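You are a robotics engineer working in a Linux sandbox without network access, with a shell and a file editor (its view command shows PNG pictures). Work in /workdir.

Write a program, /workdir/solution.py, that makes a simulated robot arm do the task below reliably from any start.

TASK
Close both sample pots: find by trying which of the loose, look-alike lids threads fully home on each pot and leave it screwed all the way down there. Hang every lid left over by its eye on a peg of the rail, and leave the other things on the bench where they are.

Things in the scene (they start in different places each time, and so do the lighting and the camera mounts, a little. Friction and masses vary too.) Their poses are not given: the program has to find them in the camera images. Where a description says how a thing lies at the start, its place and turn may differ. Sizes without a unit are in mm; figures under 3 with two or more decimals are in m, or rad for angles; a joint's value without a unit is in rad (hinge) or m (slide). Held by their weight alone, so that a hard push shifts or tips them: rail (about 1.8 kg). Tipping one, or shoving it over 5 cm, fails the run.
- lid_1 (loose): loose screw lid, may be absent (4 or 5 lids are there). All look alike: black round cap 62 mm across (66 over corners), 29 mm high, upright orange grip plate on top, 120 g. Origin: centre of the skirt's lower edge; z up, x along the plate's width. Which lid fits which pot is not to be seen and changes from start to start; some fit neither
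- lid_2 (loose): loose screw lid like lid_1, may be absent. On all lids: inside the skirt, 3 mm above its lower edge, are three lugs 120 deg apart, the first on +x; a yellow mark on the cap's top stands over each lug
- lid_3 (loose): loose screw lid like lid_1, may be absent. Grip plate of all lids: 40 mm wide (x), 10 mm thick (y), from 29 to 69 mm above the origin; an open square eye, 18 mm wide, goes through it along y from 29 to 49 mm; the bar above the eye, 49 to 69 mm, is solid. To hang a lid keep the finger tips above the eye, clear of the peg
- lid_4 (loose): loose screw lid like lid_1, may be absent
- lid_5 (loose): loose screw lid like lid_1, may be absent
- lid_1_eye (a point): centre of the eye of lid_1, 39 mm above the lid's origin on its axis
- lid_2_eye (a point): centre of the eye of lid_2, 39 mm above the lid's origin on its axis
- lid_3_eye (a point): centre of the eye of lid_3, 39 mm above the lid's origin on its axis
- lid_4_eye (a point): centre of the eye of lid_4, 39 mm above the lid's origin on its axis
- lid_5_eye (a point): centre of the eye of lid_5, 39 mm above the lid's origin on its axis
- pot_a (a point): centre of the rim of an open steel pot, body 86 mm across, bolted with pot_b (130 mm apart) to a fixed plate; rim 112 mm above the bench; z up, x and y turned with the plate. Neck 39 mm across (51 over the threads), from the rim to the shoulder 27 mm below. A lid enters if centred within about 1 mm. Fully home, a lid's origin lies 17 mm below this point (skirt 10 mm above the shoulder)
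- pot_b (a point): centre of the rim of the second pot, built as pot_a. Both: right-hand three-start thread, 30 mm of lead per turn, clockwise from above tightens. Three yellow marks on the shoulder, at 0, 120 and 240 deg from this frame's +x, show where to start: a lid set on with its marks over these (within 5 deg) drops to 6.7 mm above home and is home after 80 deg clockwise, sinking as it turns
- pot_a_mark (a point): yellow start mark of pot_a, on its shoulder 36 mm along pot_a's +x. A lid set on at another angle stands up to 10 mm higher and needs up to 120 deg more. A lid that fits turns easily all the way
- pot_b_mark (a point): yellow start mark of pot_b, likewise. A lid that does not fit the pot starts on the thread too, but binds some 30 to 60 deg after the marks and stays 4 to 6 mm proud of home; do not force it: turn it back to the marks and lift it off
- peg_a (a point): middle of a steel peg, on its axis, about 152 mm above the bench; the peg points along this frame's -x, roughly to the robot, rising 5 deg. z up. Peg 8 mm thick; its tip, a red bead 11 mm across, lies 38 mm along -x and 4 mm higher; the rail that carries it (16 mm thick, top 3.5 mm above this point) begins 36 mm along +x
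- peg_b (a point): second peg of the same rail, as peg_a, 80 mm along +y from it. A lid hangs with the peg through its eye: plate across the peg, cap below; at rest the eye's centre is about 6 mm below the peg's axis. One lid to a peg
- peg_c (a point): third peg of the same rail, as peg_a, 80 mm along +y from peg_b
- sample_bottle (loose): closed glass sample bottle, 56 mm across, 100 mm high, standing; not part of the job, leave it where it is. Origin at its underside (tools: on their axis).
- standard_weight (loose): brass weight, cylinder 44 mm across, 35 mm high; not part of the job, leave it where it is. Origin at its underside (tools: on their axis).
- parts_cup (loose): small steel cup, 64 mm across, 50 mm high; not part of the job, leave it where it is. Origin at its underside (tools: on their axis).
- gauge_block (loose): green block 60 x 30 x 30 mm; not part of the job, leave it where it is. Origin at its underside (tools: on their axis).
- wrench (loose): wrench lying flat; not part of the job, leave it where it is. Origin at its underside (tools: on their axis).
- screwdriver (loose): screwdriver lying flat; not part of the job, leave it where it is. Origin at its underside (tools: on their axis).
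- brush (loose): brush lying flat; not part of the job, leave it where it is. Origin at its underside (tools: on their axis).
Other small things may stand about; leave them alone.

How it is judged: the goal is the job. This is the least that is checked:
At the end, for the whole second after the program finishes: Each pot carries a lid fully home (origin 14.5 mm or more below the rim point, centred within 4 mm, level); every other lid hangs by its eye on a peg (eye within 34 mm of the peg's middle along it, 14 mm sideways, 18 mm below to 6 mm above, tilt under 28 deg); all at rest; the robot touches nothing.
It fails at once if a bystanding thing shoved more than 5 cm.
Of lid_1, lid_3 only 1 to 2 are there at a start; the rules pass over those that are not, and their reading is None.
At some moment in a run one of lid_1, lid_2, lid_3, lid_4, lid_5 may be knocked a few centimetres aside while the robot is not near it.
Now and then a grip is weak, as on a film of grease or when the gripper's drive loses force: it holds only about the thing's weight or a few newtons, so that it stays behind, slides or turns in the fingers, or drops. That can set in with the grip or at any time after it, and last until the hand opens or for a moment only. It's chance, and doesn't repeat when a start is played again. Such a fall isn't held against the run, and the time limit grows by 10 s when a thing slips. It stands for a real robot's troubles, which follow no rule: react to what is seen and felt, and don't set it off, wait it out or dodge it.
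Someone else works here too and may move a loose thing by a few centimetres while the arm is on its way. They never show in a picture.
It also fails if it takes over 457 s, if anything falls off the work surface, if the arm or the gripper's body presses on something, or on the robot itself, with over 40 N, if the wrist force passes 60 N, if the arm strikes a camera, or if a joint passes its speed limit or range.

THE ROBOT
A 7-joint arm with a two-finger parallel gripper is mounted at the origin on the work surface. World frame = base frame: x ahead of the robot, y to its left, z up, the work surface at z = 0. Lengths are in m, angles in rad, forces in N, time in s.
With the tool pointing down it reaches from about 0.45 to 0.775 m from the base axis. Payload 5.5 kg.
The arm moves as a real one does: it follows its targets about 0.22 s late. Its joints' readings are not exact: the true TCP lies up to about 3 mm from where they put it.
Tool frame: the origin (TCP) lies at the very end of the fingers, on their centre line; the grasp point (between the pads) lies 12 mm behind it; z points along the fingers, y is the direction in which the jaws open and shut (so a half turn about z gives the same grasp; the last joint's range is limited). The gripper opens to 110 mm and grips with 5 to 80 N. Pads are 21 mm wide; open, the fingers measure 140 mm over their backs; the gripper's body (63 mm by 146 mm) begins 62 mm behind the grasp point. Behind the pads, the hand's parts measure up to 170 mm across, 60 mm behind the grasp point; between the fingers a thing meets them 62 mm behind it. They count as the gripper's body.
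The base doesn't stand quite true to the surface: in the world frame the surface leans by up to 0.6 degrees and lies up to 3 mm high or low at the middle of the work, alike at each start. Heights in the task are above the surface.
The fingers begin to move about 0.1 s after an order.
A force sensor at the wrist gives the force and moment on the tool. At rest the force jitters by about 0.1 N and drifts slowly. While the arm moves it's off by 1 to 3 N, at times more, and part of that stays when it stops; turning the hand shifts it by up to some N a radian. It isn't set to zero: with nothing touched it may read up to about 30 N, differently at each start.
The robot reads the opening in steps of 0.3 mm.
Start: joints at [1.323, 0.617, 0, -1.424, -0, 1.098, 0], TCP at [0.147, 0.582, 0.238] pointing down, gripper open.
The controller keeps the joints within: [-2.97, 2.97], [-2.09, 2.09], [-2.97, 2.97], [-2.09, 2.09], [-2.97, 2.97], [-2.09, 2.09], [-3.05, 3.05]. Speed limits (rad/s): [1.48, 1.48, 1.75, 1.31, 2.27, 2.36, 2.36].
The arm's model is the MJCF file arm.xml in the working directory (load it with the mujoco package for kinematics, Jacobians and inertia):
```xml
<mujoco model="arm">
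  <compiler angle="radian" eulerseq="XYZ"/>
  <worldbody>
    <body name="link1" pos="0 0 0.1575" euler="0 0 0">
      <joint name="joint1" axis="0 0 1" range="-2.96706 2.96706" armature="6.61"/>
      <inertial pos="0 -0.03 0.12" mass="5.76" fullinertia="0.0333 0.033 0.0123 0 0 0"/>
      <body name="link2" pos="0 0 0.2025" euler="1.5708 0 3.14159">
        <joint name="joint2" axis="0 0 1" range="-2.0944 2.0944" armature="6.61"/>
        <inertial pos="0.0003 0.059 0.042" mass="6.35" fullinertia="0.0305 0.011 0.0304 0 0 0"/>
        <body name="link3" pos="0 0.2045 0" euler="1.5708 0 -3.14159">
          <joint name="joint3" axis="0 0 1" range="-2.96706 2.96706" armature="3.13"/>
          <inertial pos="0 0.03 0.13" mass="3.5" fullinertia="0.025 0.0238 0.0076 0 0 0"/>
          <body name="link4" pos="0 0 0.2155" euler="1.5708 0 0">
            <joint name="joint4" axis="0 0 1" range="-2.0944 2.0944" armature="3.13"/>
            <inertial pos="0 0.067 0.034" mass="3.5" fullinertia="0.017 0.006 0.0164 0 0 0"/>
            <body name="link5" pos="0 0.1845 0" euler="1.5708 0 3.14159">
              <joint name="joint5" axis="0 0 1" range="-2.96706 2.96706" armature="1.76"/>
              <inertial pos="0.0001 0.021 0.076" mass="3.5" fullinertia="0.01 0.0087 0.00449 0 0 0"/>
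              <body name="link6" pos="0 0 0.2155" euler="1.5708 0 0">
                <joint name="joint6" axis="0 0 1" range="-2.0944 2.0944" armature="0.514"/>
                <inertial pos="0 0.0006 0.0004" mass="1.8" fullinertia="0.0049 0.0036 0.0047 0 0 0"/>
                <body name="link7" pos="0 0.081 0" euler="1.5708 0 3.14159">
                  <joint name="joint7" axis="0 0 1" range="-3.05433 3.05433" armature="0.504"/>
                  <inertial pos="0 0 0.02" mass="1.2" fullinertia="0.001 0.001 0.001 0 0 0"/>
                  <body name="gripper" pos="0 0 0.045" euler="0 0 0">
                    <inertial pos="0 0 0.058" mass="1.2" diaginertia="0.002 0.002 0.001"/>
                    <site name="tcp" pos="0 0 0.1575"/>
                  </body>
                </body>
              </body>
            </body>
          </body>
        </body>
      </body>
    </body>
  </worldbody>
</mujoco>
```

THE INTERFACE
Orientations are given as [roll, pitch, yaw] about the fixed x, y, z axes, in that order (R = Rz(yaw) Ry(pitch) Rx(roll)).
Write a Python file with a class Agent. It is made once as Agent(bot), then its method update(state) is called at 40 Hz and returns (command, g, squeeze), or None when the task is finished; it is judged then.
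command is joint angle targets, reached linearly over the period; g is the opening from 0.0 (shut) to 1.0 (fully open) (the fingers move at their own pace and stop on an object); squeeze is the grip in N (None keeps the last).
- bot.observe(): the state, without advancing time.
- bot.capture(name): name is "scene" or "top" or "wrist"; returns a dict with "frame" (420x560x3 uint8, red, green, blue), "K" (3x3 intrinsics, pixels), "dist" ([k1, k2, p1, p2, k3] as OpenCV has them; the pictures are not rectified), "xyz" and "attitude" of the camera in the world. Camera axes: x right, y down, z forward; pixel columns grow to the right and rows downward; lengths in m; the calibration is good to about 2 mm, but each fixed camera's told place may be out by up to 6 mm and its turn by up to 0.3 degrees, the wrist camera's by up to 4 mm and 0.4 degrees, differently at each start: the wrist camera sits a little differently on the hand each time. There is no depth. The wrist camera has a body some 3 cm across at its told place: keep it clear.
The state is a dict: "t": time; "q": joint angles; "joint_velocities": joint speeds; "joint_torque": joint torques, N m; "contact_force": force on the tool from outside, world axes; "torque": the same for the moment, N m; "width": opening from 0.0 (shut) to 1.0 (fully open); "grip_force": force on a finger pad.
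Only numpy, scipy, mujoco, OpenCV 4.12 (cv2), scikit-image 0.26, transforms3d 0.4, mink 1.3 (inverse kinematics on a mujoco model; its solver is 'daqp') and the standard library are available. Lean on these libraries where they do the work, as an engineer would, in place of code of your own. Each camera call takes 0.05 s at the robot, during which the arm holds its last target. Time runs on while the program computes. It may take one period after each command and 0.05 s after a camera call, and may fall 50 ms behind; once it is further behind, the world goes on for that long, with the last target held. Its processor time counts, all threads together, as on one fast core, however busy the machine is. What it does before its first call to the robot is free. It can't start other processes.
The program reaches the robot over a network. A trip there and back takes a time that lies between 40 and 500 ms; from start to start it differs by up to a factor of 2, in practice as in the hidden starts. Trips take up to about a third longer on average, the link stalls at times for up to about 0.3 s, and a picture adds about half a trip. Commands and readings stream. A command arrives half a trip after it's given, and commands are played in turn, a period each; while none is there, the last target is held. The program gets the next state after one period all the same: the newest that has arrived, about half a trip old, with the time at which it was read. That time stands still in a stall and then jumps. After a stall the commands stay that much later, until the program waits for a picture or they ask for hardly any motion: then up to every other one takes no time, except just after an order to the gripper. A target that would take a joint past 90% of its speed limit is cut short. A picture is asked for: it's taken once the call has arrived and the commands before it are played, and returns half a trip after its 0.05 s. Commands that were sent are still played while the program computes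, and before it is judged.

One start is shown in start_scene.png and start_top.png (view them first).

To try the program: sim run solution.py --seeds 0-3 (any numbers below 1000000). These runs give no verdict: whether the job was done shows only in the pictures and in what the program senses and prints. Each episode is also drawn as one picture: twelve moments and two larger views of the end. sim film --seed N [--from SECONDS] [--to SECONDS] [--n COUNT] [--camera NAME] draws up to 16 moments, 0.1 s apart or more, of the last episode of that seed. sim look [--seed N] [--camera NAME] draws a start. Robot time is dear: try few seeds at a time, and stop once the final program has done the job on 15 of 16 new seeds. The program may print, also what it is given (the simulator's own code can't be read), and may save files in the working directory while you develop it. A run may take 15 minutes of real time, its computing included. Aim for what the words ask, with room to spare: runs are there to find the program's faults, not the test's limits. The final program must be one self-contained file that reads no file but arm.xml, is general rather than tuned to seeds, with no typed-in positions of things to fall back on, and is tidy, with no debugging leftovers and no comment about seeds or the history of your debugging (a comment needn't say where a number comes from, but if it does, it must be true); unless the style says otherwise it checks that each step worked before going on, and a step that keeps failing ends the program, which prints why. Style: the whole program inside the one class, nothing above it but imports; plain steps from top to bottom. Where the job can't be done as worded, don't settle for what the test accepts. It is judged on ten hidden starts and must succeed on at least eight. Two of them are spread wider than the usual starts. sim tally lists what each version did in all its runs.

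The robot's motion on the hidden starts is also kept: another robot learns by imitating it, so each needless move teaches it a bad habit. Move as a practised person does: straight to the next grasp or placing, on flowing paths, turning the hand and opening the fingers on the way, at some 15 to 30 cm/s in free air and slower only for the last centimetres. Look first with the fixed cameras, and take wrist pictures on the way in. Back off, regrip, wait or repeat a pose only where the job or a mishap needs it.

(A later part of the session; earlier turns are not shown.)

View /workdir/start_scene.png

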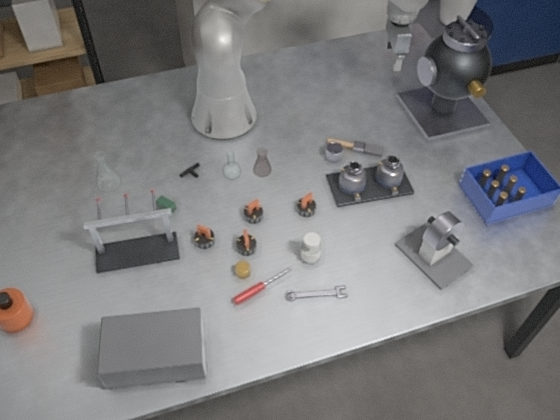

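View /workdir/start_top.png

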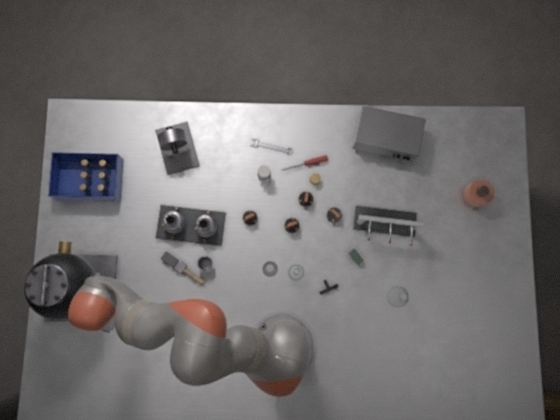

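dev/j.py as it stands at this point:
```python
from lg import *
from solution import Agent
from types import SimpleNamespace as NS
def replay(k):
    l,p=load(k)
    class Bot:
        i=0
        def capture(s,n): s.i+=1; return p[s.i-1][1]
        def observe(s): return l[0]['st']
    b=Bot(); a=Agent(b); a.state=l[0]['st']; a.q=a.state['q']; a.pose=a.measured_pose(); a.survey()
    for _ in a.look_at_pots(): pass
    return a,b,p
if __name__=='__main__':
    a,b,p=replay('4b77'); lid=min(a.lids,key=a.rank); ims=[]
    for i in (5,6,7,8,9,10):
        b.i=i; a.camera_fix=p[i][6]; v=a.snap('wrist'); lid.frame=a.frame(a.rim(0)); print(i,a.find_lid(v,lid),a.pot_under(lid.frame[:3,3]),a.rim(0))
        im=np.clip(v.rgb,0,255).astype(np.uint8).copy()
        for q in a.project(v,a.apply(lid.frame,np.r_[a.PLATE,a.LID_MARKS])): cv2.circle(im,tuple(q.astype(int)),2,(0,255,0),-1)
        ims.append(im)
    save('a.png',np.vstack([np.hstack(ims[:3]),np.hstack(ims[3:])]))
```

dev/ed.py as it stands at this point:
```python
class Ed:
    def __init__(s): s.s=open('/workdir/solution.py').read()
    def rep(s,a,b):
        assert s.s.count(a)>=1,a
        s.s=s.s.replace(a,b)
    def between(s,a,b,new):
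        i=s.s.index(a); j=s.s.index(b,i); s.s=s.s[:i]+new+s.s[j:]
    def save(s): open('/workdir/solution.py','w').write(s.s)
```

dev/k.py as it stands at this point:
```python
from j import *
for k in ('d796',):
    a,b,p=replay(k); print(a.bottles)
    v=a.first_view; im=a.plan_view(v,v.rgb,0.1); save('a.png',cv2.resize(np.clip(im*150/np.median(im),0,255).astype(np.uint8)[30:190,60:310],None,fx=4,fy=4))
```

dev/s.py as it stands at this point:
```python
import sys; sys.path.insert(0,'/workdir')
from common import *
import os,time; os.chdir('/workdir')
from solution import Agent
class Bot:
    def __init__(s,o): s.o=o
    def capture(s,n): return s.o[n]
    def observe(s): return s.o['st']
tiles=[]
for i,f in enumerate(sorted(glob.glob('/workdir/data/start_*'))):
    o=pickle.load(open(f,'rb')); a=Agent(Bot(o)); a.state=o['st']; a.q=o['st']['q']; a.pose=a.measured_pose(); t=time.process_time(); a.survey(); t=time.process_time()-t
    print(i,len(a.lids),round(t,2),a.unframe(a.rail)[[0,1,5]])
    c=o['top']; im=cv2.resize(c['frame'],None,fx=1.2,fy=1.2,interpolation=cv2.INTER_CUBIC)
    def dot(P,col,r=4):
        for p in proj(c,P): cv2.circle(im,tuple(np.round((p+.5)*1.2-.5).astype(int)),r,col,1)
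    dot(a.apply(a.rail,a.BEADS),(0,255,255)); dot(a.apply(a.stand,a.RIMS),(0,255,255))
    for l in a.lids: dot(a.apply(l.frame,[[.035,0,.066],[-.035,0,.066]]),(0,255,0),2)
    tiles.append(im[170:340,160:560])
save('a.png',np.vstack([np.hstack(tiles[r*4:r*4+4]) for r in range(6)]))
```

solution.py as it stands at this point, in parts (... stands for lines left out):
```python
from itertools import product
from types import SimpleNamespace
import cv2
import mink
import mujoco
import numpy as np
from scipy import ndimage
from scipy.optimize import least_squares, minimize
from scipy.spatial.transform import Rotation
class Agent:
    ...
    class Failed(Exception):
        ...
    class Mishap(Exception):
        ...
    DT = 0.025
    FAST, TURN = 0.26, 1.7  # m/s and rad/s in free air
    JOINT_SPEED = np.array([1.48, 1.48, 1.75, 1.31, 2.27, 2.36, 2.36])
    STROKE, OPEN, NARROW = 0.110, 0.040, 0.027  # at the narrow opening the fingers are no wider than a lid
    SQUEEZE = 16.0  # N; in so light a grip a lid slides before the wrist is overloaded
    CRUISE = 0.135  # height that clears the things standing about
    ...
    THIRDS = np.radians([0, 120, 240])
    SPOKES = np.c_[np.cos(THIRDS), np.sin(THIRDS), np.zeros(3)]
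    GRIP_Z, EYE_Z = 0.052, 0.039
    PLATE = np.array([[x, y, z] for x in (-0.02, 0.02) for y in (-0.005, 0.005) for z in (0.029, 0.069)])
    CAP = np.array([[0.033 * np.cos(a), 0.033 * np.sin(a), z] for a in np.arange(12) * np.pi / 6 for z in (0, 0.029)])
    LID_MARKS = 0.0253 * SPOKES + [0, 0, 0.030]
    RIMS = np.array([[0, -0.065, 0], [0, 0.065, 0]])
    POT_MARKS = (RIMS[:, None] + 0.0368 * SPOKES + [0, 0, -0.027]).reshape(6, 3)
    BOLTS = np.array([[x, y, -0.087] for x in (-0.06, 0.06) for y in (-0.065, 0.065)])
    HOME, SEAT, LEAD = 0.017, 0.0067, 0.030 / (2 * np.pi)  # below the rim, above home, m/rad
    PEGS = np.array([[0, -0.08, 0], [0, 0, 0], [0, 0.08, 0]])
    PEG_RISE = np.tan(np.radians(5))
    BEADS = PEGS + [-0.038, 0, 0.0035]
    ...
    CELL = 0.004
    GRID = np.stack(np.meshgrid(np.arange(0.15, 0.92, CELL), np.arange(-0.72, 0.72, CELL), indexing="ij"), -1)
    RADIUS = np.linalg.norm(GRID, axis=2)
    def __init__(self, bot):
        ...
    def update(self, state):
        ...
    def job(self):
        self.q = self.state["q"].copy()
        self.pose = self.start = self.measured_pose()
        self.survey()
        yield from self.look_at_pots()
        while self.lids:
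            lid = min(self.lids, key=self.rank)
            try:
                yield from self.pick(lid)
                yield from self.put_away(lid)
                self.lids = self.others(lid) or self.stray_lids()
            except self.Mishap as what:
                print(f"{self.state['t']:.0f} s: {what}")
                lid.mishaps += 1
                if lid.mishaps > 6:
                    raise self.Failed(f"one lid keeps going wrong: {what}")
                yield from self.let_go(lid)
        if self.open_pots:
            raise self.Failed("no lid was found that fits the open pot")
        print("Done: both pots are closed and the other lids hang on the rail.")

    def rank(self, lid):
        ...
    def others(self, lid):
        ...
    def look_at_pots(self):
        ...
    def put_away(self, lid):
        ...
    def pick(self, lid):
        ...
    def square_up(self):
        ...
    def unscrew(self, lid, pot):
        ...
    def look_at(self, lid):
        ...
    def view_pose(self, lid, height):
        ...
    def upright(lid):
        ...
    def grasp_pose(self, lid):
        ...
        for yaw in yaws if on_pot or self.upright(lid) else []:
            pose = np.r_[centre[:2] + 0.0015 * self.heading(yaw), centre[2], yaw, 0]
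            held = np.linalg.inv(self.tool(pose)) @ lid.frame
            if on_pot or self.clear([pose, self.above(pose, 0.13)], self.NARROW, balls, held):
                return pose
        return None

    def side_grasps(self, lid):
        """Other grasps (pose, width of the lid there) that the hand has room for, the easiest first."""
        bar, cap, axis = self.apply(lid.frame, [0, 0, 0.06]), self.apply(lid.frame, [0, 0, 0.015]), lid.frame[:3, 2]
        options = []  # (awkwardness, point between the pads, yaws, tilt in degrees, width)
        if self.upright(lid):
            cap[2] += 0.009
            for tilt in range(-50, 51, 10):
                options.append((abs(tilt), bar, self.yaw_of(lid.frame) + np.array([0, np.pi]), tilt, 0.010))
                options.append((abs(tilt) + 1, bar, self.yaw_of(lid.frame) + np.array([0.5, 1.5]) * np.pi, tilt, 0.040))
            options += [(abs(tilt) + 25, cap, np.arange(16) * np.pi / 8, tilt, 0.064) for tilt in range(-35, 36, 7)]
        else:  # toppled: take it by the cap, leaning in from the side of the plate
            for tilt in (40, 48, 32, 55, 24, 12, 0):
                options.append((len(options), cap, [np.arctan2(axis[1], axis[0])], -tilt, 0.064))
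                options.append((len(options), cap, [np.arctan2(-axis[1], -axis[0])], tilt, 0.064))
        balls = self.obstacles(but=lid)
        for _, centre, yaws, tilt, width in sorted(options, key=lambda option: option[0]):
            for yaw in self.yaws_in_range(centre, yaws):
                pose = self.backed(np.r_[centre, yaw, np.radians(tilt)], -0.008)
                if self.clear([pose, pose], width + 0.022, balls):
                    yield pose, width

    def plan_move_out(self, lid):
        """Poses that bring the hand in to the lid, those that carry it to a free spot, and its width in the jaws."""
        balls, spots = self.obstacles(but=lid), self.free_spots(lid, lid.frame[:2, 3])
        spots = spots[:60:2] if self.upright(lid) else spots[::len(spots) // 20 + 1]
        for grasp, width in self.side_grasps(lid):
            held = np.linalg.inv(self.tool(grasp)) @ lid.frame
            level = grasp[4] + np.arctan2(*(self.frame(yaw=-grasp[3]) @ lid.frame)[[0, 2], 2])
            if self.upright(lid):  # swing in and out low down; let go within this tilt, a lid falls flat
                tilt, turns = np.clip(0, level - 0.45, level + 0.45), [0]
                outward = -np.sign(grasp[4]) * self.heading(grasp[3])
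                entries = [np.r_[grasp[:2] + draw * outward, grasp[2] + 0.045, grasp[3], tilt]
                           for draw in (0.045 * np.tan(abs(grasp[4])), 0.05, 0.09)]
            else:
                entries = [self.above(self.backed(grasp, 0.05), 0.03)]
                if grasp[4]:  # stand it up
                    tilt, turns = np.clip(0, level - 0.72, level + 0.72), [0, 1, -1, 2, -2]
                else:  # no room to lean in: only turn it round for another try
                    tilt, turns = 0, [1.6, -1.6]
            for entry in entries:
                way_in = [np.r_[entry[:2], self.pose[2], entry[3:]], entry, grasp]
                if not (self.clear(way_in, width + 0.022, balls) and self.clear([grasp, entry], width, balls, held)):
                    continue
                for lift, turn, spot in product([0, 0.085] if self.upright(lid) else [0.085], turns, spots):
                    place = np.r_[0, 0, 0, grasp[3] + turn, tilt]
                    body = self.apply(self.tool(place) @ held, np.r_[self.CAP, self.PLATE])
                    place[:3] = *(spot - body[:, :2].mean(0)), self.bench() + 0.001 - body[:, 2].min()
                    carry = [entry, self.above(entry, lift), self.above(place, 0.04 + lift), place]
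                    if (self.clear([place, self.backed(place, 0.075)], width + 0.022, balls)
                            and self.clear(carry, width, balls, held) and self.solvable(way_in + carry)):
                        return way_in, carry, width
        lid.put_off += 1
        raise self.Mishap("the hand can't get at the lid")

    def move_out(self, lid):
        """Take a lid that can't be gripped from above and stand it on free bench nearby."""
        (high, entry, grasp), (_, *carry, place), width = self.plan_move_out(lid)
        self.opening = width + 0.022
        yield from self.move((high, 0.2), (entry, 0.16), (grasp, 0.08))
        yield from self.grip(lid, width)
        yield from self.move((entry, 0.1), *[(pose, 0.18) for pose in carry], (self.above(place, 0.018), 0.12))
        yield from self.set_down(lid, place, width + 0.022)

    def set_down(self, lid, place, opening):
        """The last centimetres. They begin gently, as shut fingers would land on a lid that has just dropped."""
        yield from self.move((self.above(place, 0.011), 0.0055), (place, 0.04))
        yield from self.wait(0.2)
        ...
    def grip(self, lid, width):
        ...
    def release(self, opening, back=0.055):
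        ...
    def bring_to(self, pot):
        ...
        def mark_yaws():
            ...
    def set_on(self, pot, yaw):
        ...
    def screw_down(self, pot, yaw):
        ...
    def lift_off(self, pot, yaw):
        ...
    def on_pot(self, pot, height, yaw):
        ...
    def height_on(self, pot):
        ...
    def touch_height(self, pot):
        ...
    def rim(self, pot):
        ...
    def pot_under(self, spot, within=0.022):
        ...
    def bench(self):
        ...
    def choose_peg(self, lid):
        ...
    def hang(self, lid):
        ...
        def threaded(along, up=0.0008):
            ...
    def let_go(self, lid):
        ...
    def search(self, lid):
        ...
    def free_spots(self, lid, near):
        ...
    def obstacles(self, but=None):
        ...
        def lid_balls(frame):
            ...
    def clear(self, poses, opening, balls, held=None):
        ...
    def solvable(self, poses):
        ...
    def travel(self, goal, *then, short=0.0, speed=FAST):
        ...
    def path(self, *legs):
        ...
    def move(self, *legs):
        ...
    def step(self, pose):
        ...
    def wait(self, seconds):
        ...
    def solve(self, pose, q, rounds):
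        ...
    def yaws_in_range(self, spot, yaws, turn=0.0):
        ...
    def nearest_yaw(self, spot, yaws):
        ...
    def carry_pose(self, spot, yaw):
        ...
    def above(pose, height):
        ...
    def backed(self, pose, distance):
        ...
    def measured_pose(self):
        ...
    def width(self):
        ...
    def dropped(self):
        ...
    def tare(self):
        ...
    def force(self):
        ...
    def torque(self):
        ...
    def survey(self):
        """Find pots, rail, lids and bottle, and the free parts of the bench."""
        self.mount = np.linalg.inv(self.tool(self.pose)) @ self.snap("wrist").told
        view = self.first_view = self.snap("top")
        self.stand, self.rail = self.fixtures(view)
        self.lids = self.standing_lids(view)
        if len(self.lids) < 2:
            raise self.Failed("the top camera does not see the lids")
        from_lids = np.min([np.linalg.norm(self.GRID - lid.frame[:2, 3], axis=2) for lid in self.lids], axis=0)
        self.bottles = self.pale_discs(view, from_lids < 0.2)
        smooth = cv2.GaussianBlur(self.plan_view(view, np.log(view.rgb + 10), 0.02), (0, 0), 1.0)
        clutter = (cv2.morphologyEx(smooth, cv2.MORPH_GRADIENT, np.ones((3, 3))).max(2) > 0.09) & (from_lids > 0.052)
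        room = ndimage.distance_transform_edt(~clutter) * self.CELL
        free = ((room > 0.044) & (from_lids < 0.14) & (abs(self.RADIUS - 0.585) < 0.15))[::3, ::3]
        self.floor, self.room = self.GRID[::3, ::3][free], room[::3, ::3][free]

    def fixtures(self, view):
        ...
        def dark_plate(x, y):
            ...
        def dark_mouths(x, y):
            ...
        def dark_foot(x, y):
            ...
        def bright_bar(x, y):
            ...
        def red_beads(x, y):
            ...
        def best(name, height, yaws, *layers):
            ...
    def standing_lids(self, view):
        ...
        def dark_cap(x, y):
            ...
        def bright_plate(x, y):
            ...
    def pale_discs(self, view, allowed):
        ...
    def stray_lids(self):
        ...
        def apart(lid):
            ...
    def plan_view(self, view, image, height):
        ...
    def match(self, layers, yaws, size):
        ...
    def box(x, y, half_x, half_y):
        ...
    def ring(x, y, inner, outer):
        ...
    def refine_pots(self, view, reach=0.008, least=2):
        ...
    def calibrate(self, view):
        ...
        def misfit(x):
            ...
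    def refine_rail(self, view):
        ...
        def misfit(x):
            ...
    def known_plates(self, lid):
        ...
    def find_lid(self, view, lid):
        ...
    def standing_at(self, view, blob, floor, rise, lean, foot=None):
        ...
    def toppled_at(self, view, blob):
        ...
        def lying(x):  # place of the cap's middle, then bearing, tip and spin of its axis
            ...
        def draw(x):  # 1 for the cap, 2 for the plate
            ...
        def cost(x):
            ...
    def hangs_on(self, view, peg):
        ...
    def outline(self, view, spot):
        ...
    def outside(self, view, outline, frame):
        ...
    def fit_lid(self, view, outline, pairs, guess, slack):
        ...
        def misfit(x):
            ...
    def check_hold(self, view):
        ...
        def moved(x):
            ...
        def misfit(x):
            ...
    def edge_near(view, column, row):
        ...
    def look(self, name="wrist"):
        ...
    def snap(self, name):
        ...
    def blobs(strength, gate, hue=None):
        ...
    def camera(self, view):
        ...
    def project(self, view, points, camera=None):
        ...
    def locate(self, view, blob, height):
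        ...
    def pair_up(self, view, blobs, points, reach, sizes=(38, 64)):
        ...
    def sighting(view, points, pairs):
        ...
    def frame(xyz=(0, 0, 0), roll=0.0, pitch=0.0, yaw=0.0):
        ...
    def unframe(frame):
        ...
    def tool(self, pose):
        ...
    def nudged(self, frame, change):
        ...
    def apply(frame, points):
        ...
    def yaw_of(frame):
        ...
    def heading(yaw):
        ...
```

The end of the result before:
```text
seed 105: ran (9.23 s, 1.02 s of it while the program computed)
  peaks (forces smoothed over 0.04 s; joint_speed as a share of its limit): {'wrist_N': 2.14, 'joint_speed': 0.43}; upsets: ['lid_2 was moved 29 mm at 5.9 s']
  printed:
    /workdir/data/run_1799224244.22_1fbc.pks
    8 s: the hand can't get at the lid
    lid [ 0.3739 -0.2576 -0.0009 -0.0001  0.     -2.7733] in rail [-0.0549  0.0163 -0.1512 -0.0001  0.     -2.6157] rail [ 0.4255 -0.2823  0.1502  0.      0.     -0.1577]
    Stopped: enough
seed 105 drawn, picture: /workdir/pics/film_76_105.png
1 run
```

```bash
cd /workdir/dev && cat > d2.py <<'E'
from j import *
import time,collections,importlib
from multiprocessing import Pool
def scene(i):
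    if i==0:
        a,b,p=replay('1fbc'); a.rail=a.frame([.4255,-.2823,.1502],yaw=-.1577)
    else:
        o=pickle.load(open(sorted(glob.glob('/workdir/data/start_*'))[i-1],'rb'))
        class B:
            def capture(s,n): return o[n]
            def observe(s): return o['st']
        a=Agent(B()); a.state=o['st']; a.q=o['st']['q']; a.pose=a.measured_pose()
    return a
def run(i):
    rng=np.random.default_rng(i); a=scene(i); out=[]; orig=a.standing_lids
    if i: a.survey()
    L=a.lids; rail=a.rail
    for k in range(10 if i else 16):
        loc=[rng.uniform(-.10,-.028),rng.uniform(-.08,.16),0]; yaw=rng.uniform(0,6.28)
        if i==0 and k==0: loc=[-.0549,.0163,0]; yaw=-2.7733
        p=a.apply(rail,loc); p[2]=0
        if np.hypot(*p[:2])<.40: continue
        l=NS(frame=a.frame(p,yaw=yaw),tried=[],mishaps=0,put_off=0); lids=[l]+[x for x in L if np.linalg.norm(x.frame[:3,3]-p)>.085][:4]
        if i:
            fx=(a.stand,a.rail); a.fixtures=lambda v:fx; a.standing_lids=lambda v:lids; a.survey()
        a.lids=lids
        a.pose=np.r_[p[:2]*max(1,.42/np.hypot(*p[:2])),.19,np.pi,0]; a.q=a.solve(a.pose,np.array([0,.6,0,-1.4,0,1.1,0]),30)
        if a.grasp_pose(l) is not None: out.append(('plain',0)); continue
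        t=time.process_time()
        try: c,_,w=a.plan_move_out(l); r=round(w,3)
        except (a.Failed,a.Mishap) as e: r='fail'; print(i,k,np.array(loc[:2]),'r %.2f'%np.hypot(*p[:2]),'grasps',len(list(a.side_grasps(l))),len(a.floor))
        out.append((r,time.process_time()-t))
    return out
if __name__=='__main__':
    with Pool(4) as P: R=sum(P.map(run,range(25),1),[])
    print(collections.Counter(r for r,_ in R),np.percentile([t for _,t in R],[50,90,97,100]))
E
export OMP_NUM_THREADS=1; python d2.py
```

```text
17 2 [-0.0692  0.0667] r 0.55 grasps 4 166
17 7 [-0.0667  0.0561] r 0.55 grasps 4 171
14 0 [-0.0402  0.0066] r 0.56 grasps 2 187
14 2 [-0.0451  0.0919] r 0.54 grasps 5 183
14 3 [-0.0588  0.0991] r 0.53 grasps 14 194
14 4 [-0.0534  0.0967] r 0.54 grasps 12 189
14 6 [-0.0301 -0.0083] r 0.57 grasps 1 192
14 7 [-0.0358  0.0523] r 0.56 grasps 1 183
0 0 [-0.0549  0.0163] r 0.45 grasps 2 65
0 3 [-0.0327  0.1158] r 0.44 grasps 4 65
0 4 [-0.0383 -0.0719] r 0.51 grasps 2 65
0 6 [-0.0784  0.0214] r 0.43 grasps 6 65
0 8 [-0.0557  0.0121] r 0.46 grasps 0 65
0 9 [-0.0294  0.0845] r 0.45 grasps 0 65
0 10 [-0.0504  0.0133] r 0.46 grasps 0 65
0 11 [-0.0481  0.0461] r 0.45 grasps 0 65
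0 13 [-0.0742  0.0572] r 0.42 grasps 2 65
0 14 [-0.0572  0.0011] r 0.46 grasps 2 65
0 15 [-0.0359 -0.0255] r 0.49 grasps 1 65
4 7 [-0.0321  0.0798] r 0.64 grasps 4 266
8 9 [-0.0717  0.068 ] r 0.62 grasps 6 243
16 5 [-0.0291  0.0792] r 0.52 grasps 1 263
9 1 [-0.044   0.0919] r 0.59 grasps 10 124
Counter({0.04: 86, 0.01: 74, 0.064: 39, 'plain': 31, 'fail': 23}) [0.0227 0.0481 0.0847 1.3815]
```

```bash
cd /workdir/dev && cp ../solution.py v_final1.py && cat > e14.py <<'E'
from ed import Ed
e=Ed(); R=e.rep
e.between("    def side_grasps(self","    def move_out(self",'''    def side_grasps(self, lid):
        """Other grasps (pose, width of the lid there) that the hand has room for, the easiest first."""
        bar, cap, axis = self.apply(lid.frame, [0, 0, 0.06]), self.apply(lid.frame, [0, 0, 0.015]), lid.frame[:3, 2]
        options = []  # (awkwardness, point between the pads, yaw, tilt in degrees, width)
        if self.upright(lid):
            for quarter, tilt in product(range(4), range(-50, 51, 10)):
                yaw = self.yaw_of(lid.frame) + quarter * np.pi / 2
                options.append((abs(tilt) + quarter % 2, bar, yaw, tilt, 0.040 if quarter % 2 else 0.010))
            yaws = self.yaw_of(self.rail) + np.arange(16) * np.pi / 8
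            for yaw, tilt, shift in product(yaws, range(-35, 36, 5), (0, -0.013, 0.013)):  # also with the pads' edges
                point = cap + np.r_[shift * self.heading(yaw), 0.009]
                options.append((abs(tilt) + (45 if shift else 25), point, yaw, tilt, 0.064))
        else:  # toppled: take it by the cap, leaning in from the side of the plate
            for tilt in (40, 48, 32, 55, 24, 12, 0):
                options.append((len(options), cap, np.arctan2(axis[1], axis[0]), -tilt, 0.064))
                options.append((len(options), cap, np.arctan2(-axis[1], -axis[0]), tilt, 0.064))
        poses = [(awkward + 3 * abs(turned - self.pose[3]), np.r_[point, turned, np.radians(tilt)], width)
                 for awkward, point, yaw, tilt, width in options for turned in self.yaws_in_range(point, [yaw])]
        balls = self.obstacles(but=lid)
        for _, pose, width in sorted(poses, key=lambda option: option[0]):
            pose = self.backed(pose, -0.008)
            if self.clear([pose, pose], width + 0.022, balls):
                yield pose, width

    def plan_move_out(self, lid):
        """Poses that bring the hand in to the lid, those that carry it to a free spot, and its width in the jaws."""
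        balls, spots = self.obstacles(but=lid), self.free_spots(lid, lid.frame[:2, 3])
        spots = np.r_[spots[:24:3], spots[24::len(spots) // 30 + 1]]
        for grasp, width in self.side_grasps(lid):
            held = np.linalg.inv(self.tool(grasp)) @ lid.frame
            level = grasp[4] + np.arctan2(*(self.frame(yaw=-grasp[3]) @ lid.frame)[[0, 2], 2])
            if self.upright(lid):  # swing in and out low down; let go within this tilt, a lid falls flat
                tilt, turns = np.clip(0, level - 0.45, level + 0.45), [0]
                outward = -np.sign(grasp[4]) * self.heading(grasp[3])
                entries = [np.r_[grasp[:2] + draw * outward, grasp[2] + 0.045, grasp[3], tilt]
                           for draw in (0.045 * np.tan(abs(grasp[4])), 0.025, 0.05, 0.09)]
            else:
                entries = [self.above(self.backed(grasp, 0.05), 0.03)]
                if grasp[4]:  # stand it up
                    tilt, turns = np.clip(0, level - 0.72, level + 0.72), [0, 1, -1, 2, -2]
                else:  # no room to lean in: only turn it round for another try
                    tilt, turns = 0, [1.6, -1.6]
            for entry in entries:
                way_in = [np.r_[entry[:2], self.pose[2], entry[3:]], entry, grasp]
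                if not (self.clear(way_in, width + 0.022, balls) and self.clear([grasp, entry], width, balls, held)):
                    continue
                # From there straight on, or first along the rail, or first up and over.
                along = np.r_[0.1 * self.rail[:2, 1], 0, 0, 0]
                vias = [entry, entry + along, entry - along] if self.upright(lid) else []
                vias = [via for via in vias + [self.above(entry, 0.085)] if self.clear([entry, via], width, balls, held)]
                for via, turn, spot in product(vias, turns, spots):
                    place = np.r_[0, 0, 0, grasp[3] + turn, tilt]
                    body = self.apply(self.tool(place) @ held, np.r_[self.CAP, self.PLATE])
                    place[:3] = *(spot - body[:, :2].mean(0)), self.bench() + 0.001 - body[:, 2].min()
                    carry = [via, self.above(place, 0.04 + via[2] - entry[2]), place]
                    if (self.clear([place, self.backed(place, 0.075)], width + 0.022, balls)
                            and self.clear(carry, width, balls, held) and self.solvable(way_in + [entry] + carry)):
                        return way_in, carry, width
        lid.put_off += 1
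        raise self.Mishap("the hand can't get at the lid")

''')
R("(high, entry, grasp), (_, *carry, place), width","(high, entry, grasp), (*carry, place), width")
R("(from_lids < 0.14)","(from_lids < 0.19)")
R("if lid.mishaps > 6:","if lid.mishaps > 6 or lid.put_off > 2:")
e.save()
E
python e14.py; export OMP_NUM_THREADS=1; python d2.py
```

```text
0 0 [-0.0549  0.0163] r 0.45 grasps 0 80
0 9 [-0.0294  0.0845] r 0.45 grasps 0 80
0 10 [-0.0504  0.0133] r 0.46 grasps 0 80
0 13 [-0.0742  0.0572] r 0.42 grasps 2 80
8 9 [-0.0717  0.068 ] r 0.62 grasps 9 348
4 7 [-0.0321  0.0798] r 0.64 grasps 7 326
2 3 [-0.0527  0.0549] r 0.54 grasps 12 484
17 2 [-0.0692  0.0667] r 0.55 grasps 2 206
14 2 [-0.0451  0.0919] r 0.54 grasps 22 190
Counter({0.04: 92, 0.01: 70, 0.064: 51, 'plain': 31, 'fail': 9}) [0.0415 0.0904 0.1923 1.3232]
```

```bash
cd /workdir/dev && cat > k.py <<'E'
from d2 import *
a=scene(0); print([l.frame[:2,3] for l in a.lids], a.bottles)
p=a.apply(a.rail,[-.0549,.0163,0]); p[2]=0
l=NS(frame=a.frame(p,yaw=-2.7733),tried=[],mishaps=0,put_off=0); a.lids=[l]+[x for x in a.lids if np.linalg.norm(x.frame[:3,3]-p)>.085]
balls=a.obstacles(but=l); back=.063
parts = np.array([[[-0.013, -back, -0.074], [0.013, back, 0]],[[-0.032, -0.074, -0.16], [0.032, 0.074, -0.072]],[[-0.085, -0.003, -0.156], [0, 0.034, -0.12]],[[-0.065, -0.065, -0.36], [0.065, 0.065, -0.16]]])
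for shift in (0,-.013,-.018):
  for tilt in (0,3,5,8,10,15):
    yaw=-.1577; pose=a.backed(np.r_[p+[0,0,.024]+np.r_[shift*a.heading(yaw),0],yaw,np.radians(tilt)],-.008); h=a.tool(pose)
    c=((balls[:,:3]-h[:3,3])@h[:3,:3])[:,None]; g=np.linalg.norm(c-np.clip(c,parts[:,0],parts[:,1]),axis=2)-balls[:,3:]
    print(shift,tilt,g.min(0)*1e3,np.linalg.norm(a.apply(h,[0,0,-.2835])-[0,0,.36]),a.yaws_in_range(p,[yaw]))
E
python k.py
```

```text
[array([ 0.3697, -0.2571]), array([0.4257, 0.1709]), array([0.4457, 0.0429]), array([ 0.5377, -0.0171])] []
0 0 [57.6442 -6.     10.9    16.4754] 0.45800117994954004 [np.float64(-0.1577)]
0 3 [57.3649 -6.     17.6556 17.5374] 0.44520282195759975 [np.float64(-0.1577)]
0 5 [57.3895 -6.     22.1245 18.4412] 0.4368029540301202 [np.float64(-0.1577)]
0 8 [57.7419 -3.2381 28.7619 20.088 ] 0.4244440084486429 [np.float64(-0.1577)]
0 10 [58.184   1.135  33.135  21.3779] 0.4163915430520208 [np.float64(-0.1577)]
0 15 [59.984  11.8476 43.8476 25.2629] 0.3970552961412392 [np.float64(-0.1577)]
-0.013 0 [59.7342 -6.     23.9    16.4754] 0.44641131893919866 [np.float64(-0.1577)]
-0.013 3 [60.1497 -1.3622 30.6378 18.2178] 0.4337031472971374 [np.float64(-0.1577)]
-0.013 5 [60.6294  3.075  35.075  19.5743] 0.42536937134284214 [np.float64(-0.1577)]
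-0.013 8 [61.6427  9.6354 41.6354 21.8972] 0.41311935088058094 [np.float64(-0.1577)]
-0.013 10 [62.5063 13.9375 45.9375 23.6353] 0.4051465708403998 [np.float64(-0.1577)]
-0.013 15 [65.2737 24.4046 56.4046 28.6276] 0.38603732184303174 [np.float64(-0.1577)]
-0.018 0 [61.1936 -3.1    28.9    16.4754] 0.44197457097150306 [np.float64(-0.1577)]
-0.018 3 [61.8565  3.631  35.631  18.4795] 0.4293029946824283 [np.float64(-0.1577)]
-0.018 5 [62.4945  8.056  40.056  20.01  ] 0.4209960473166985 [np.float64(-0.1577)]
-0.018 8 [63.7328 14.5867 46.5867 22.5931] 0.40879025878015585 [np.float64(-0.1577)]
-0.018 10 [64.7368 18.8615 50.8615 24.5035] 0.40084984757589315 [np.float64(-0.1577)]
-0.018 15 [67.8186 29.2342 61.2342 29.9911] 0.3818328378144122 [np.float64(-0.1577)]
```

```bash
cd /workdir/dev && python - <<'E'
from ed import Ed
e=Ed(); R=e.rep
e.between("            yaws = self.yaw_of(self.rail) + np.arange(16)","        else:  # toppled","""            yaws, shifts = self.yaw_of(self.rail) + np.arange(16) * np.pi / 8, (0, -0.011, 0.011, -0.0195, 0.0195)
            for yaw, tilt, shift in product(yaws, range(-35, 36, 5), shifts):  # shifted, the pads' edges hold the cap
                point = cap + np.r_[shift * self.heading(yaw), 0.009]
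                options.append((25 + abs(tilt) + 2000 * abs(shift), point, yaw, tilt, 0.064))
""")
e.save()
E
export OMP_NUM_THREADS=1; python d2.py
```

```text
4 7 [-0.0321  0.0798] r 0.64 grasps 10 326
0 0 [-0.0549  0.0163] r 0.45 grasps 3 80
0 9 [-0.0294  0.0845] r 0.45 grasps 0 80
0 13 [-0.0742  0.0572] r 0.42 grasps 4 80
14 2 [-0.0451  0.0919] r 0.54 grasps 36 190
Counter({0.04: 92, 0.01: 70, 0.064: 55, 'plain': 31, 'fail': 5}) [0.0527 0.1056 0.2725 1.3455]
```

```bash
cd /workdir/dev && cat >> k.py <<'E'
a.pose=np.r_[p[:2],.19,np.pi,0]; a.q=a.solve(a.pose,np.array([0,.6,0,-1.4,0,1.1,0]),30)
oc=a.clear; osv=a.solvable
def cl(poses,*x):
    r=oc(poses,*x)
    if not (len(poses)==2 and poses[0] is poses[1]): 
        if len(x)==2 and len(poses)==2: return r
        print(r,np.array(poses).round(3).tolist(),len(x))
    return r
a.clear=cl
print(a.floor)
try: a.plan_move_out(l)
except Exception as e: print(e)
E
python k.py | tail -n +20 | awk 'NR<82{printf "%s",$0; next} {print}' | head -40
```

```text
[[ 0.2377 -0.3851] [ 0.2377 -0.3731] [ 0.2497 -0.3971] [ 0.2497 -0.3851] [ 0.2497 -0.3731] [ 0.2617 -0.4091] [ 0.3097 -0.4331] [ 0.3457 -0.4331] [ 0.3697 -0.2651] [ 0.3697 -0.2531] [ 0.3697 -0.2411] [ 0.4177 -0.1211] [ 0.4177 -0.1091] [ 0.4177  0.1789] [ 0.4177  0.1909] [ 0.4177  0.2029] [ 0.4297 -0.1091] [ 0.4297 -0.0971] [ 0.4297 -0.0851] [ 0.4297 -0.0731] [ 0.4297 -0.0611] [ 0.4297 -0.0491] [ 0.4297 -0.0371] [ 0.4297  0.0949] [ 0.4297  0.1069] [ 0.4297  0.1549] [ 0.4297  0.1669] [ 0.4297  0.1789] [ 0.4297  0.1909] [ 0.4297  0.2029] [ 0.4297  0.2149] [ 0.4417 -0.1091] [ 0.4417 -0.0971] [ 0.4417 -0.0851] [ 0.4417 -0.0731] [ 0.4417 -0.0611] [ 0.4417  0.0349] [ 0.4417  0.0469] [ 0.4417  0.0589] [ 0.4417  0.0709] [ 0.4417  0.0829] [ 0.4417  0.0949] [ 0.4417  0.1549] [ 0.4417  0.1669] [ 0.4417  0.1789] [ 0.4417  0.1909] [ 0.4417  0.2029] [ 0.4417  0.2149] [ 0.4537 -0.0971] [ 0.4537 -0.0851] [ 0.4537  0.0349] [ 0.4537  0.0469] [ 0.4537  0.0589] [ 0.4537  0.0709] [ 0.4657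 -0.0971] [ 0.4657  0.0349] [ 0.4657  0.0469] [ 0.4897 -0.1091] [ 0.5017 -0.1091] [ 0.5257 -0.1091] [ 0.5257  0.0229] [ 0.5377 -0.1091] [ 0.5377 -0.0251] [ 0.5377 -0.0131] [ 0.5377 -0.0011] [ 0.5497 -0.1211] [ 0.5497 -0.1091] [ 0.5497 -0.0971] [ 0.5617 -0.1211] [ 0.5617 -0.1091] [ 0.5737 -0.1211] [ 0.5737 -0.1091] [ 0.5857 -0.1331] [ 0.5857 -0.1211] [ 0.5857 -0.1091] [ 0.5977 -0.1451] [ 0.5977 -0.0971] [ 0.6097 -0.1691] [ 0.6217 -0.1811] [ 0.6937 -0.0251]]False [[0.349, -0.264, 0.19, 3.377, 0.0], [0.349, -0.264, 0.061, 3.377, 0.0], [0.356, -0.262, 0.016, 3.377, -0.175]] 2True [[0.332, -0.268, 0.19, 3.377, 0.0], [0.332, -0.268, 0.061, 3.377, 0.0], [0.356, -0.262, 0.016, 3.377, -0.175]] 2
True [[0.356, -0.262, 0.016, 3.377, -0.175], [0.332, -0.268, 0.061, 3.377, 0.0]] 3
False [[0.332, -0.268, 0.061, 3.377, 0.0], [0.348, -0.169, 0.061, 3.377, 0.0]] 3
False [[0.332, -0.268, 0.061, 3.377, 0.0], [0.316, -0.366, 0.061, 3.377, 0.0]] 3
False [[0.332, -0.268, 0.061, 3.377, 0.0], [0.332, -0.268, 0.146, 3.377, 0.0]] 3
False [[0.332, -0.268, 0.061, 3.377, 0.0], [0.411, -0.09, 0.065, 3.377, 0.0], [0.411, -0.09, 0.025, 3.377, 0.0]] 3
False [[0.332, -0.268, 0.061, 3.377, 0.0], [0.231, -0.378, 0.065, 3.377, 0.0], [0.231, -0.378, 0.025, 3.377, 0.0]] 3
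False [[0.332, -0.268, 0.061, 3.377, 0.0], [0.231, -0.39, 0.065, 3.377, 0.0], [0.231, -0.39, 0.025, 3.377, 0.0]] 3
False [[0.332, -0.268, 0.061, 3.377, 0.0], [0.243, -0.414, 0.065, 3.377, 0.0], [0.243, -0.414, 0.025, 3.377, 0.0]] 3
False [[0.332, -0.268, 0.061, 3.377, 0.0], [0.567, -0.126, 0.065, 3.377, 0.0], [0.567, -0.126, 0.025, 3.377, 0.0]] 3
False [[0.332, -0.268, 0.061, 3.377, 0.0], [0.567, -0.138, 0.065, 3.377, 0.0], [0.567, -0.138, 0.025, 3.377, 0.0]] 3
False [[0.332, -0.268, 0.061, 3.377, 0.0], [0.603, -0.186, 0.065, 3.377, 0.0], [0.603, -0.186, 0.025, 3.377, 0.0]] 3
False [[0.308, -0.273, 0.19, 3.377, 0.0], [0.308, -0.273, 0.061, 3.377, 0.0], [0.356, -0.262, 0.016, 3.377, -0.175]] 2
False [[0.269, -0.283, 0.19, 3.377, 0.0], [0.269, -0.283, 0.061, 3.377, 0.0], [0.356, -0.262, 0.016, 3.377, -0.175]] 2
False [[0.351, -0.254, 0.19, -0.158, 0.0], [0.351, -0.254, 0.061, -0.158, 0.0], [0.355, -0.255, 0.016, -0.158, 0.087]] 2
False [[0.331, -0.251, 0.19, -0.158, 0.0], [0.331, -0.251, 0.061, -0.158, 0.0], [0.355, -0.255, 0.016, -0.158, 0.087]] 2
False [[0.306, -0.247, 0.19, -0.158, 0.0], [0.306, -0.247, 0.061, -0.158, 0.0], [0.355, -0.255, 0.016, -0.158, 0.087]] 2
False [[0.266, -0.24, 0.19, -0.158, 0.0], [0.266, -0.24, 0.061, -0.158, 0.0], [0.355, -0.255, 0.016, -0.158, 0.087]] 2
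False [[0.349, -0.264, 0.19, 0.235, 0.0], [0.349, -0.264, 0.061, 0.235, 0.0], [0.356, -0.262, 0.016, 0.235, 0.175]] 2
True [[0.332, -0.268, 0.19, 0.235, 0.0], [0.332, -0.268, 0.061, 0.235, 0.0], [0.356, -0.262, 0.016, 0.235, 0.175]] 2
True [[0.356, -0.262, 0.016, 0.235, 0.175], [0.332, -0.268, 0.061, 0.235, 0.0]] 3
False [[0.332, -0.268, 0.061, 0.235, 0.0], [0.348, -0.169, 0.061, 0.235, 0.0]] 3
False [[0.332, -0.268, 0.061, 0.235, 0.0], [0.316, -0.366, 0.061, 0.235, 0.0]] 3
False [[0.332, -0.268, 0.061, 0.235, 0.0], [0.332, -0.268, 0.146, 0.235, 0.0]] 3
False [[0.332, -0.268, 0.061, 0.235, 0.0], [0.411, -0.09, 0.065, 0.235, 0.0], [0.411, -0.09, 0.025, 0.235, 0.0]] 3
False [[0.332, -0.268, 0.061, 0.235, 0.0], [0.231, -0.378, 0.065, 0.235, 0.0], [0.231, -0.378, 0.025, 0.235, 0.0]] 3
False [[0.332, -0.268, 0.061, 0.235, 0.0], [0.231, -0.39, 0.065, 0.235, 0.0], [0.231, -0.39, 0.025, 0.235, 0.0]] 3
False [[0.332, -0.268, 0.061, 0.235, 0.0], [0.243, -0.414, 0.065, 0.235, 0.0], [0.243, -0.414, 0.025, 0.235, 0.0]] 3
False [[0.332, -0.268, 0.061, 0.235, 0.0], [0.603, -0.186, 0.065, 0.235, 0.0], [0.603, -0.186, 0.025, 0.235, 0.0]] 3
False [[0.308, -0.273, 0.19, 0.235, 0.0], [0.308, -0.273, 0.061, 0.235, 0.0], [0.356, -0.262, 0.016, 0.235, 0.175]] 2
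False [[0.269, -0.283, 0.19, 0.235, 0.0], [0.269, -0.283, 0.061, 0.235, 0.0], [0.356, -0.262, 0.016, 0.235, 0.175]] 2
the hand can't get at the lid
```

```bash
cd /workdir/dev && python - <<'E'
from ed import Ed
e=Ed(); R=e.rep
e.between("    def plan_move_out(self","    def move_out(self",'''    def plan_move_out(self, lid):
        """Poses that bring the hand in to the lid, those that carry it to a free spot, and its width in the jaws."""
        balls, spots = self.obstacles(but=lid), self.free_spots(lid, lid.frame[:2, 3])
        spots = np.r_[spots[:24:3], spots[24::len(spots) // 30 + 1]]
        for grasp, width in self.side_grasps(lid):
            held = np.linalg.inv(self.tool(grasp)) @ lid.frame
            entries, turns = self.entries(lid, grasp)
            for entry in entries:
                way_in = [np.r_[entry[:2], self.pose[2], entry[3:]], entry, grasp]
                if not (self.clear(way_in, width + 0.022, balls) and self.clear([grasp, entry], width, balls, held)):
                    continue
                # From there low down or up and over; straight on or first a little along the rail.
                for lift, slide in product((0, 0.085, 0.135), (0, 0.04, -0.04, 0.1, -0.1)):
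                    aside = entry + np.r_[slide * self.rail[:2, 1], 0, 0, 0]
                    way_out = [entry, aside, self.above(aside, lift)]
                    if not self.clear(way_out, width, balls, held):
                        continue
                    for turn, spot in product(turns, spots):
                        place = self.resting(held, spot, grasp[3] + turn, entry[4])
                        carry = way_out + [self.above(place, 0.04 + lift), place]
                        if (self.clear([place, self.backed(place, 0.075)], width + 0.022, balls)
                                and self.clear(carry[2:], width, balls, held) and self.solvable(way_in + carry)):
                            return way_in, carry[1:], width
        lid.put_off += 1
        raise self.Mishap("the hand can't get at the lid")

    def entries(self, lid, grasp):
        """Poses from which to go in to a side grasp, tilted as the lid will be let go; and turns to try on the way."""
        level = grasp[4] + np.arctan2(*(self.frame(yaw=-grasp[3]) @ lid.frame)[[0, 2], 2])
        if self.upright(lid):  # swing in and out low down; let go within this tilt, a lid falls flat
            tilt, outward = np.clip(0, level - 0.45, level + 0.45), -np.sign(grasp[4]) * self.heading(grasp[3])
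            return [np.r_[grasp[:2] + draw * outward, grasp[2] + 0.045, grasp[3], tilt]
                    for draw in (0.045 * np.tan(abs(grasp[4])), 0.013, 0.025, 0.05, 0.09)], [0]
        entry = self.above(self.backed(grasp, 0.05), 0.03)
        return [entry], [0]

    def resting(self, held, spot, yaw, tilt):
        """Pose at which the held lid just touches the bench at the spot."""
        body = self.apply(self.tool([0, 0, 0, yaw, tilt]) @ held, np.r_[self.CAP, self.PLATE])
        return np.r_[spot - body[:, :2].mean(0), self.bench() + 0.001 - body[:, 2].min(), yaw, tilt]

''')
e.between("    def entries(self","    def resting",'''    def handlings(self, lid, grasp):
        """Poses from which to go in to a side grasp, and the hand's yaws and tilts at which to let go again."""
        yaw, level = grasp[3], grasp[4] + np.arctan2(*(self.frame(yaw=-grasp[3]) @ lid.frame)[[0, 2], 2])
        if self.upright(lid):  # swing in and out low down; let go within this tilt, a lid falls flat
            tilt, outward = np.clip(0, level - 0.45, level + 0.45), -np.sign(grasp[4]) * self.heading(yaw)
            return [np.r_[grasp[:2] + draw * outward, grasp[2] + 0.045, yaw, tilt]
                    for draw in (0.045 * np.tan(abs(grasp[4])), 0.013, 0.025, 0.05, 0.09)], [(yaw, tilt)]
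        entries = [self.above(self.backed(grasp, 0.05), 0.03)]
        if grasp[4]:  # stand it up
            return entries, [(yaw + turn, np.clip(0, level - 0.72, level + 0.72)) for turn in (0, 1, -1, 2, -2)]
        return entries, [(yaw + 1.6, 0), (yaw - 1.6, 0)]  # no room to lean in: only turn it round for another try

''')
R("entries, turns = self.entries(lid, grasp)","entries, releases = self.handlings(lid, grasp)")
R("for turn, spot in product(turns, spots):\n                        place = self.resting(held, spot, grasp[3] + turn, entry[4])","for (yaw, tilt), spot in product(releases, spots):\n                        place = self.resting(held, spot, yaw, tilt)")
R("        spots = np.r_[spots[:24:3], spots[24::len(spots) // 30 + 1]]\n","        spots = np.r_[spots[:24:3], spots[24::len(spots) // 30 + 1]]\n        lifts = (0, 0.085, 0.135) if self.upright(lid) else (0.085,)\n")
R("product((0, 0.085, 0.135), (0, 0.04","product(lifts, (0, 0.04")
e.save()
E
export OMP_NUM_THREADS=1; python d2.py; cat > k2.py <<'E'
from d2 import *
a=scene(0)
p=a.apply(a.rail,[-.0549,.0163,0]); p[2]=0
l=NS(frame=a.frame(p,yaw=-2.7733),tried=[],mishaps=0,put_off=0); a.lids=[l]+[x for x in a.lids if np.linalg.norm(x.frame[:3,3]-p)>.085]
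a.pose=np.r_[p[:2],.19,np.pi,0]; a.q=a.solve(a.pose,np.array([0,.6,0,-1.4,0,1.1,0]),30)
t=time.time(); r=a.plan_move_out(l); print(np.array(r[0]),np.array(r[1]),time.time()-t,sep='\n')
E
python k2.py
```

```text
0 9 [-0.0294  0.0845] r 0.45 grasps 0 80
0 13 [-0.0742  0.0572] r 0.42 grasps 4 80
4 7 [-0.0321  0.0798] r 0.64 grasps 10 326
14 2 [-0.0451  0.0919] r 0.54 grasps 36 190
Counter({0.04: 92, 0.01: 70, 0.064: 56, 'plain': 31, 'fail': 4}) [0.051  0.1144 0.2738 5.3459]
[[ 0.3424 -0.2526  0.19   -0.1577  0.    ]
 [ 0.3424 -0.2526  0.061  -0.1577  0.    ]
 [ 0.3553 -0.2546  0.016  -0.1577  0.0873]]
[[ 0.3424 -0.2526  0.061  -0.1577  0.    ]
 [ 0.3424 -0.2526  0.061  -0.1577  0.    ]
 [ 0.2306 -0.37    0.0606 -0.1577  0.    ]
 [ 0.2306 -0.37    0.0206 -0.1577  0.    ]]
0.1130976676940918
```

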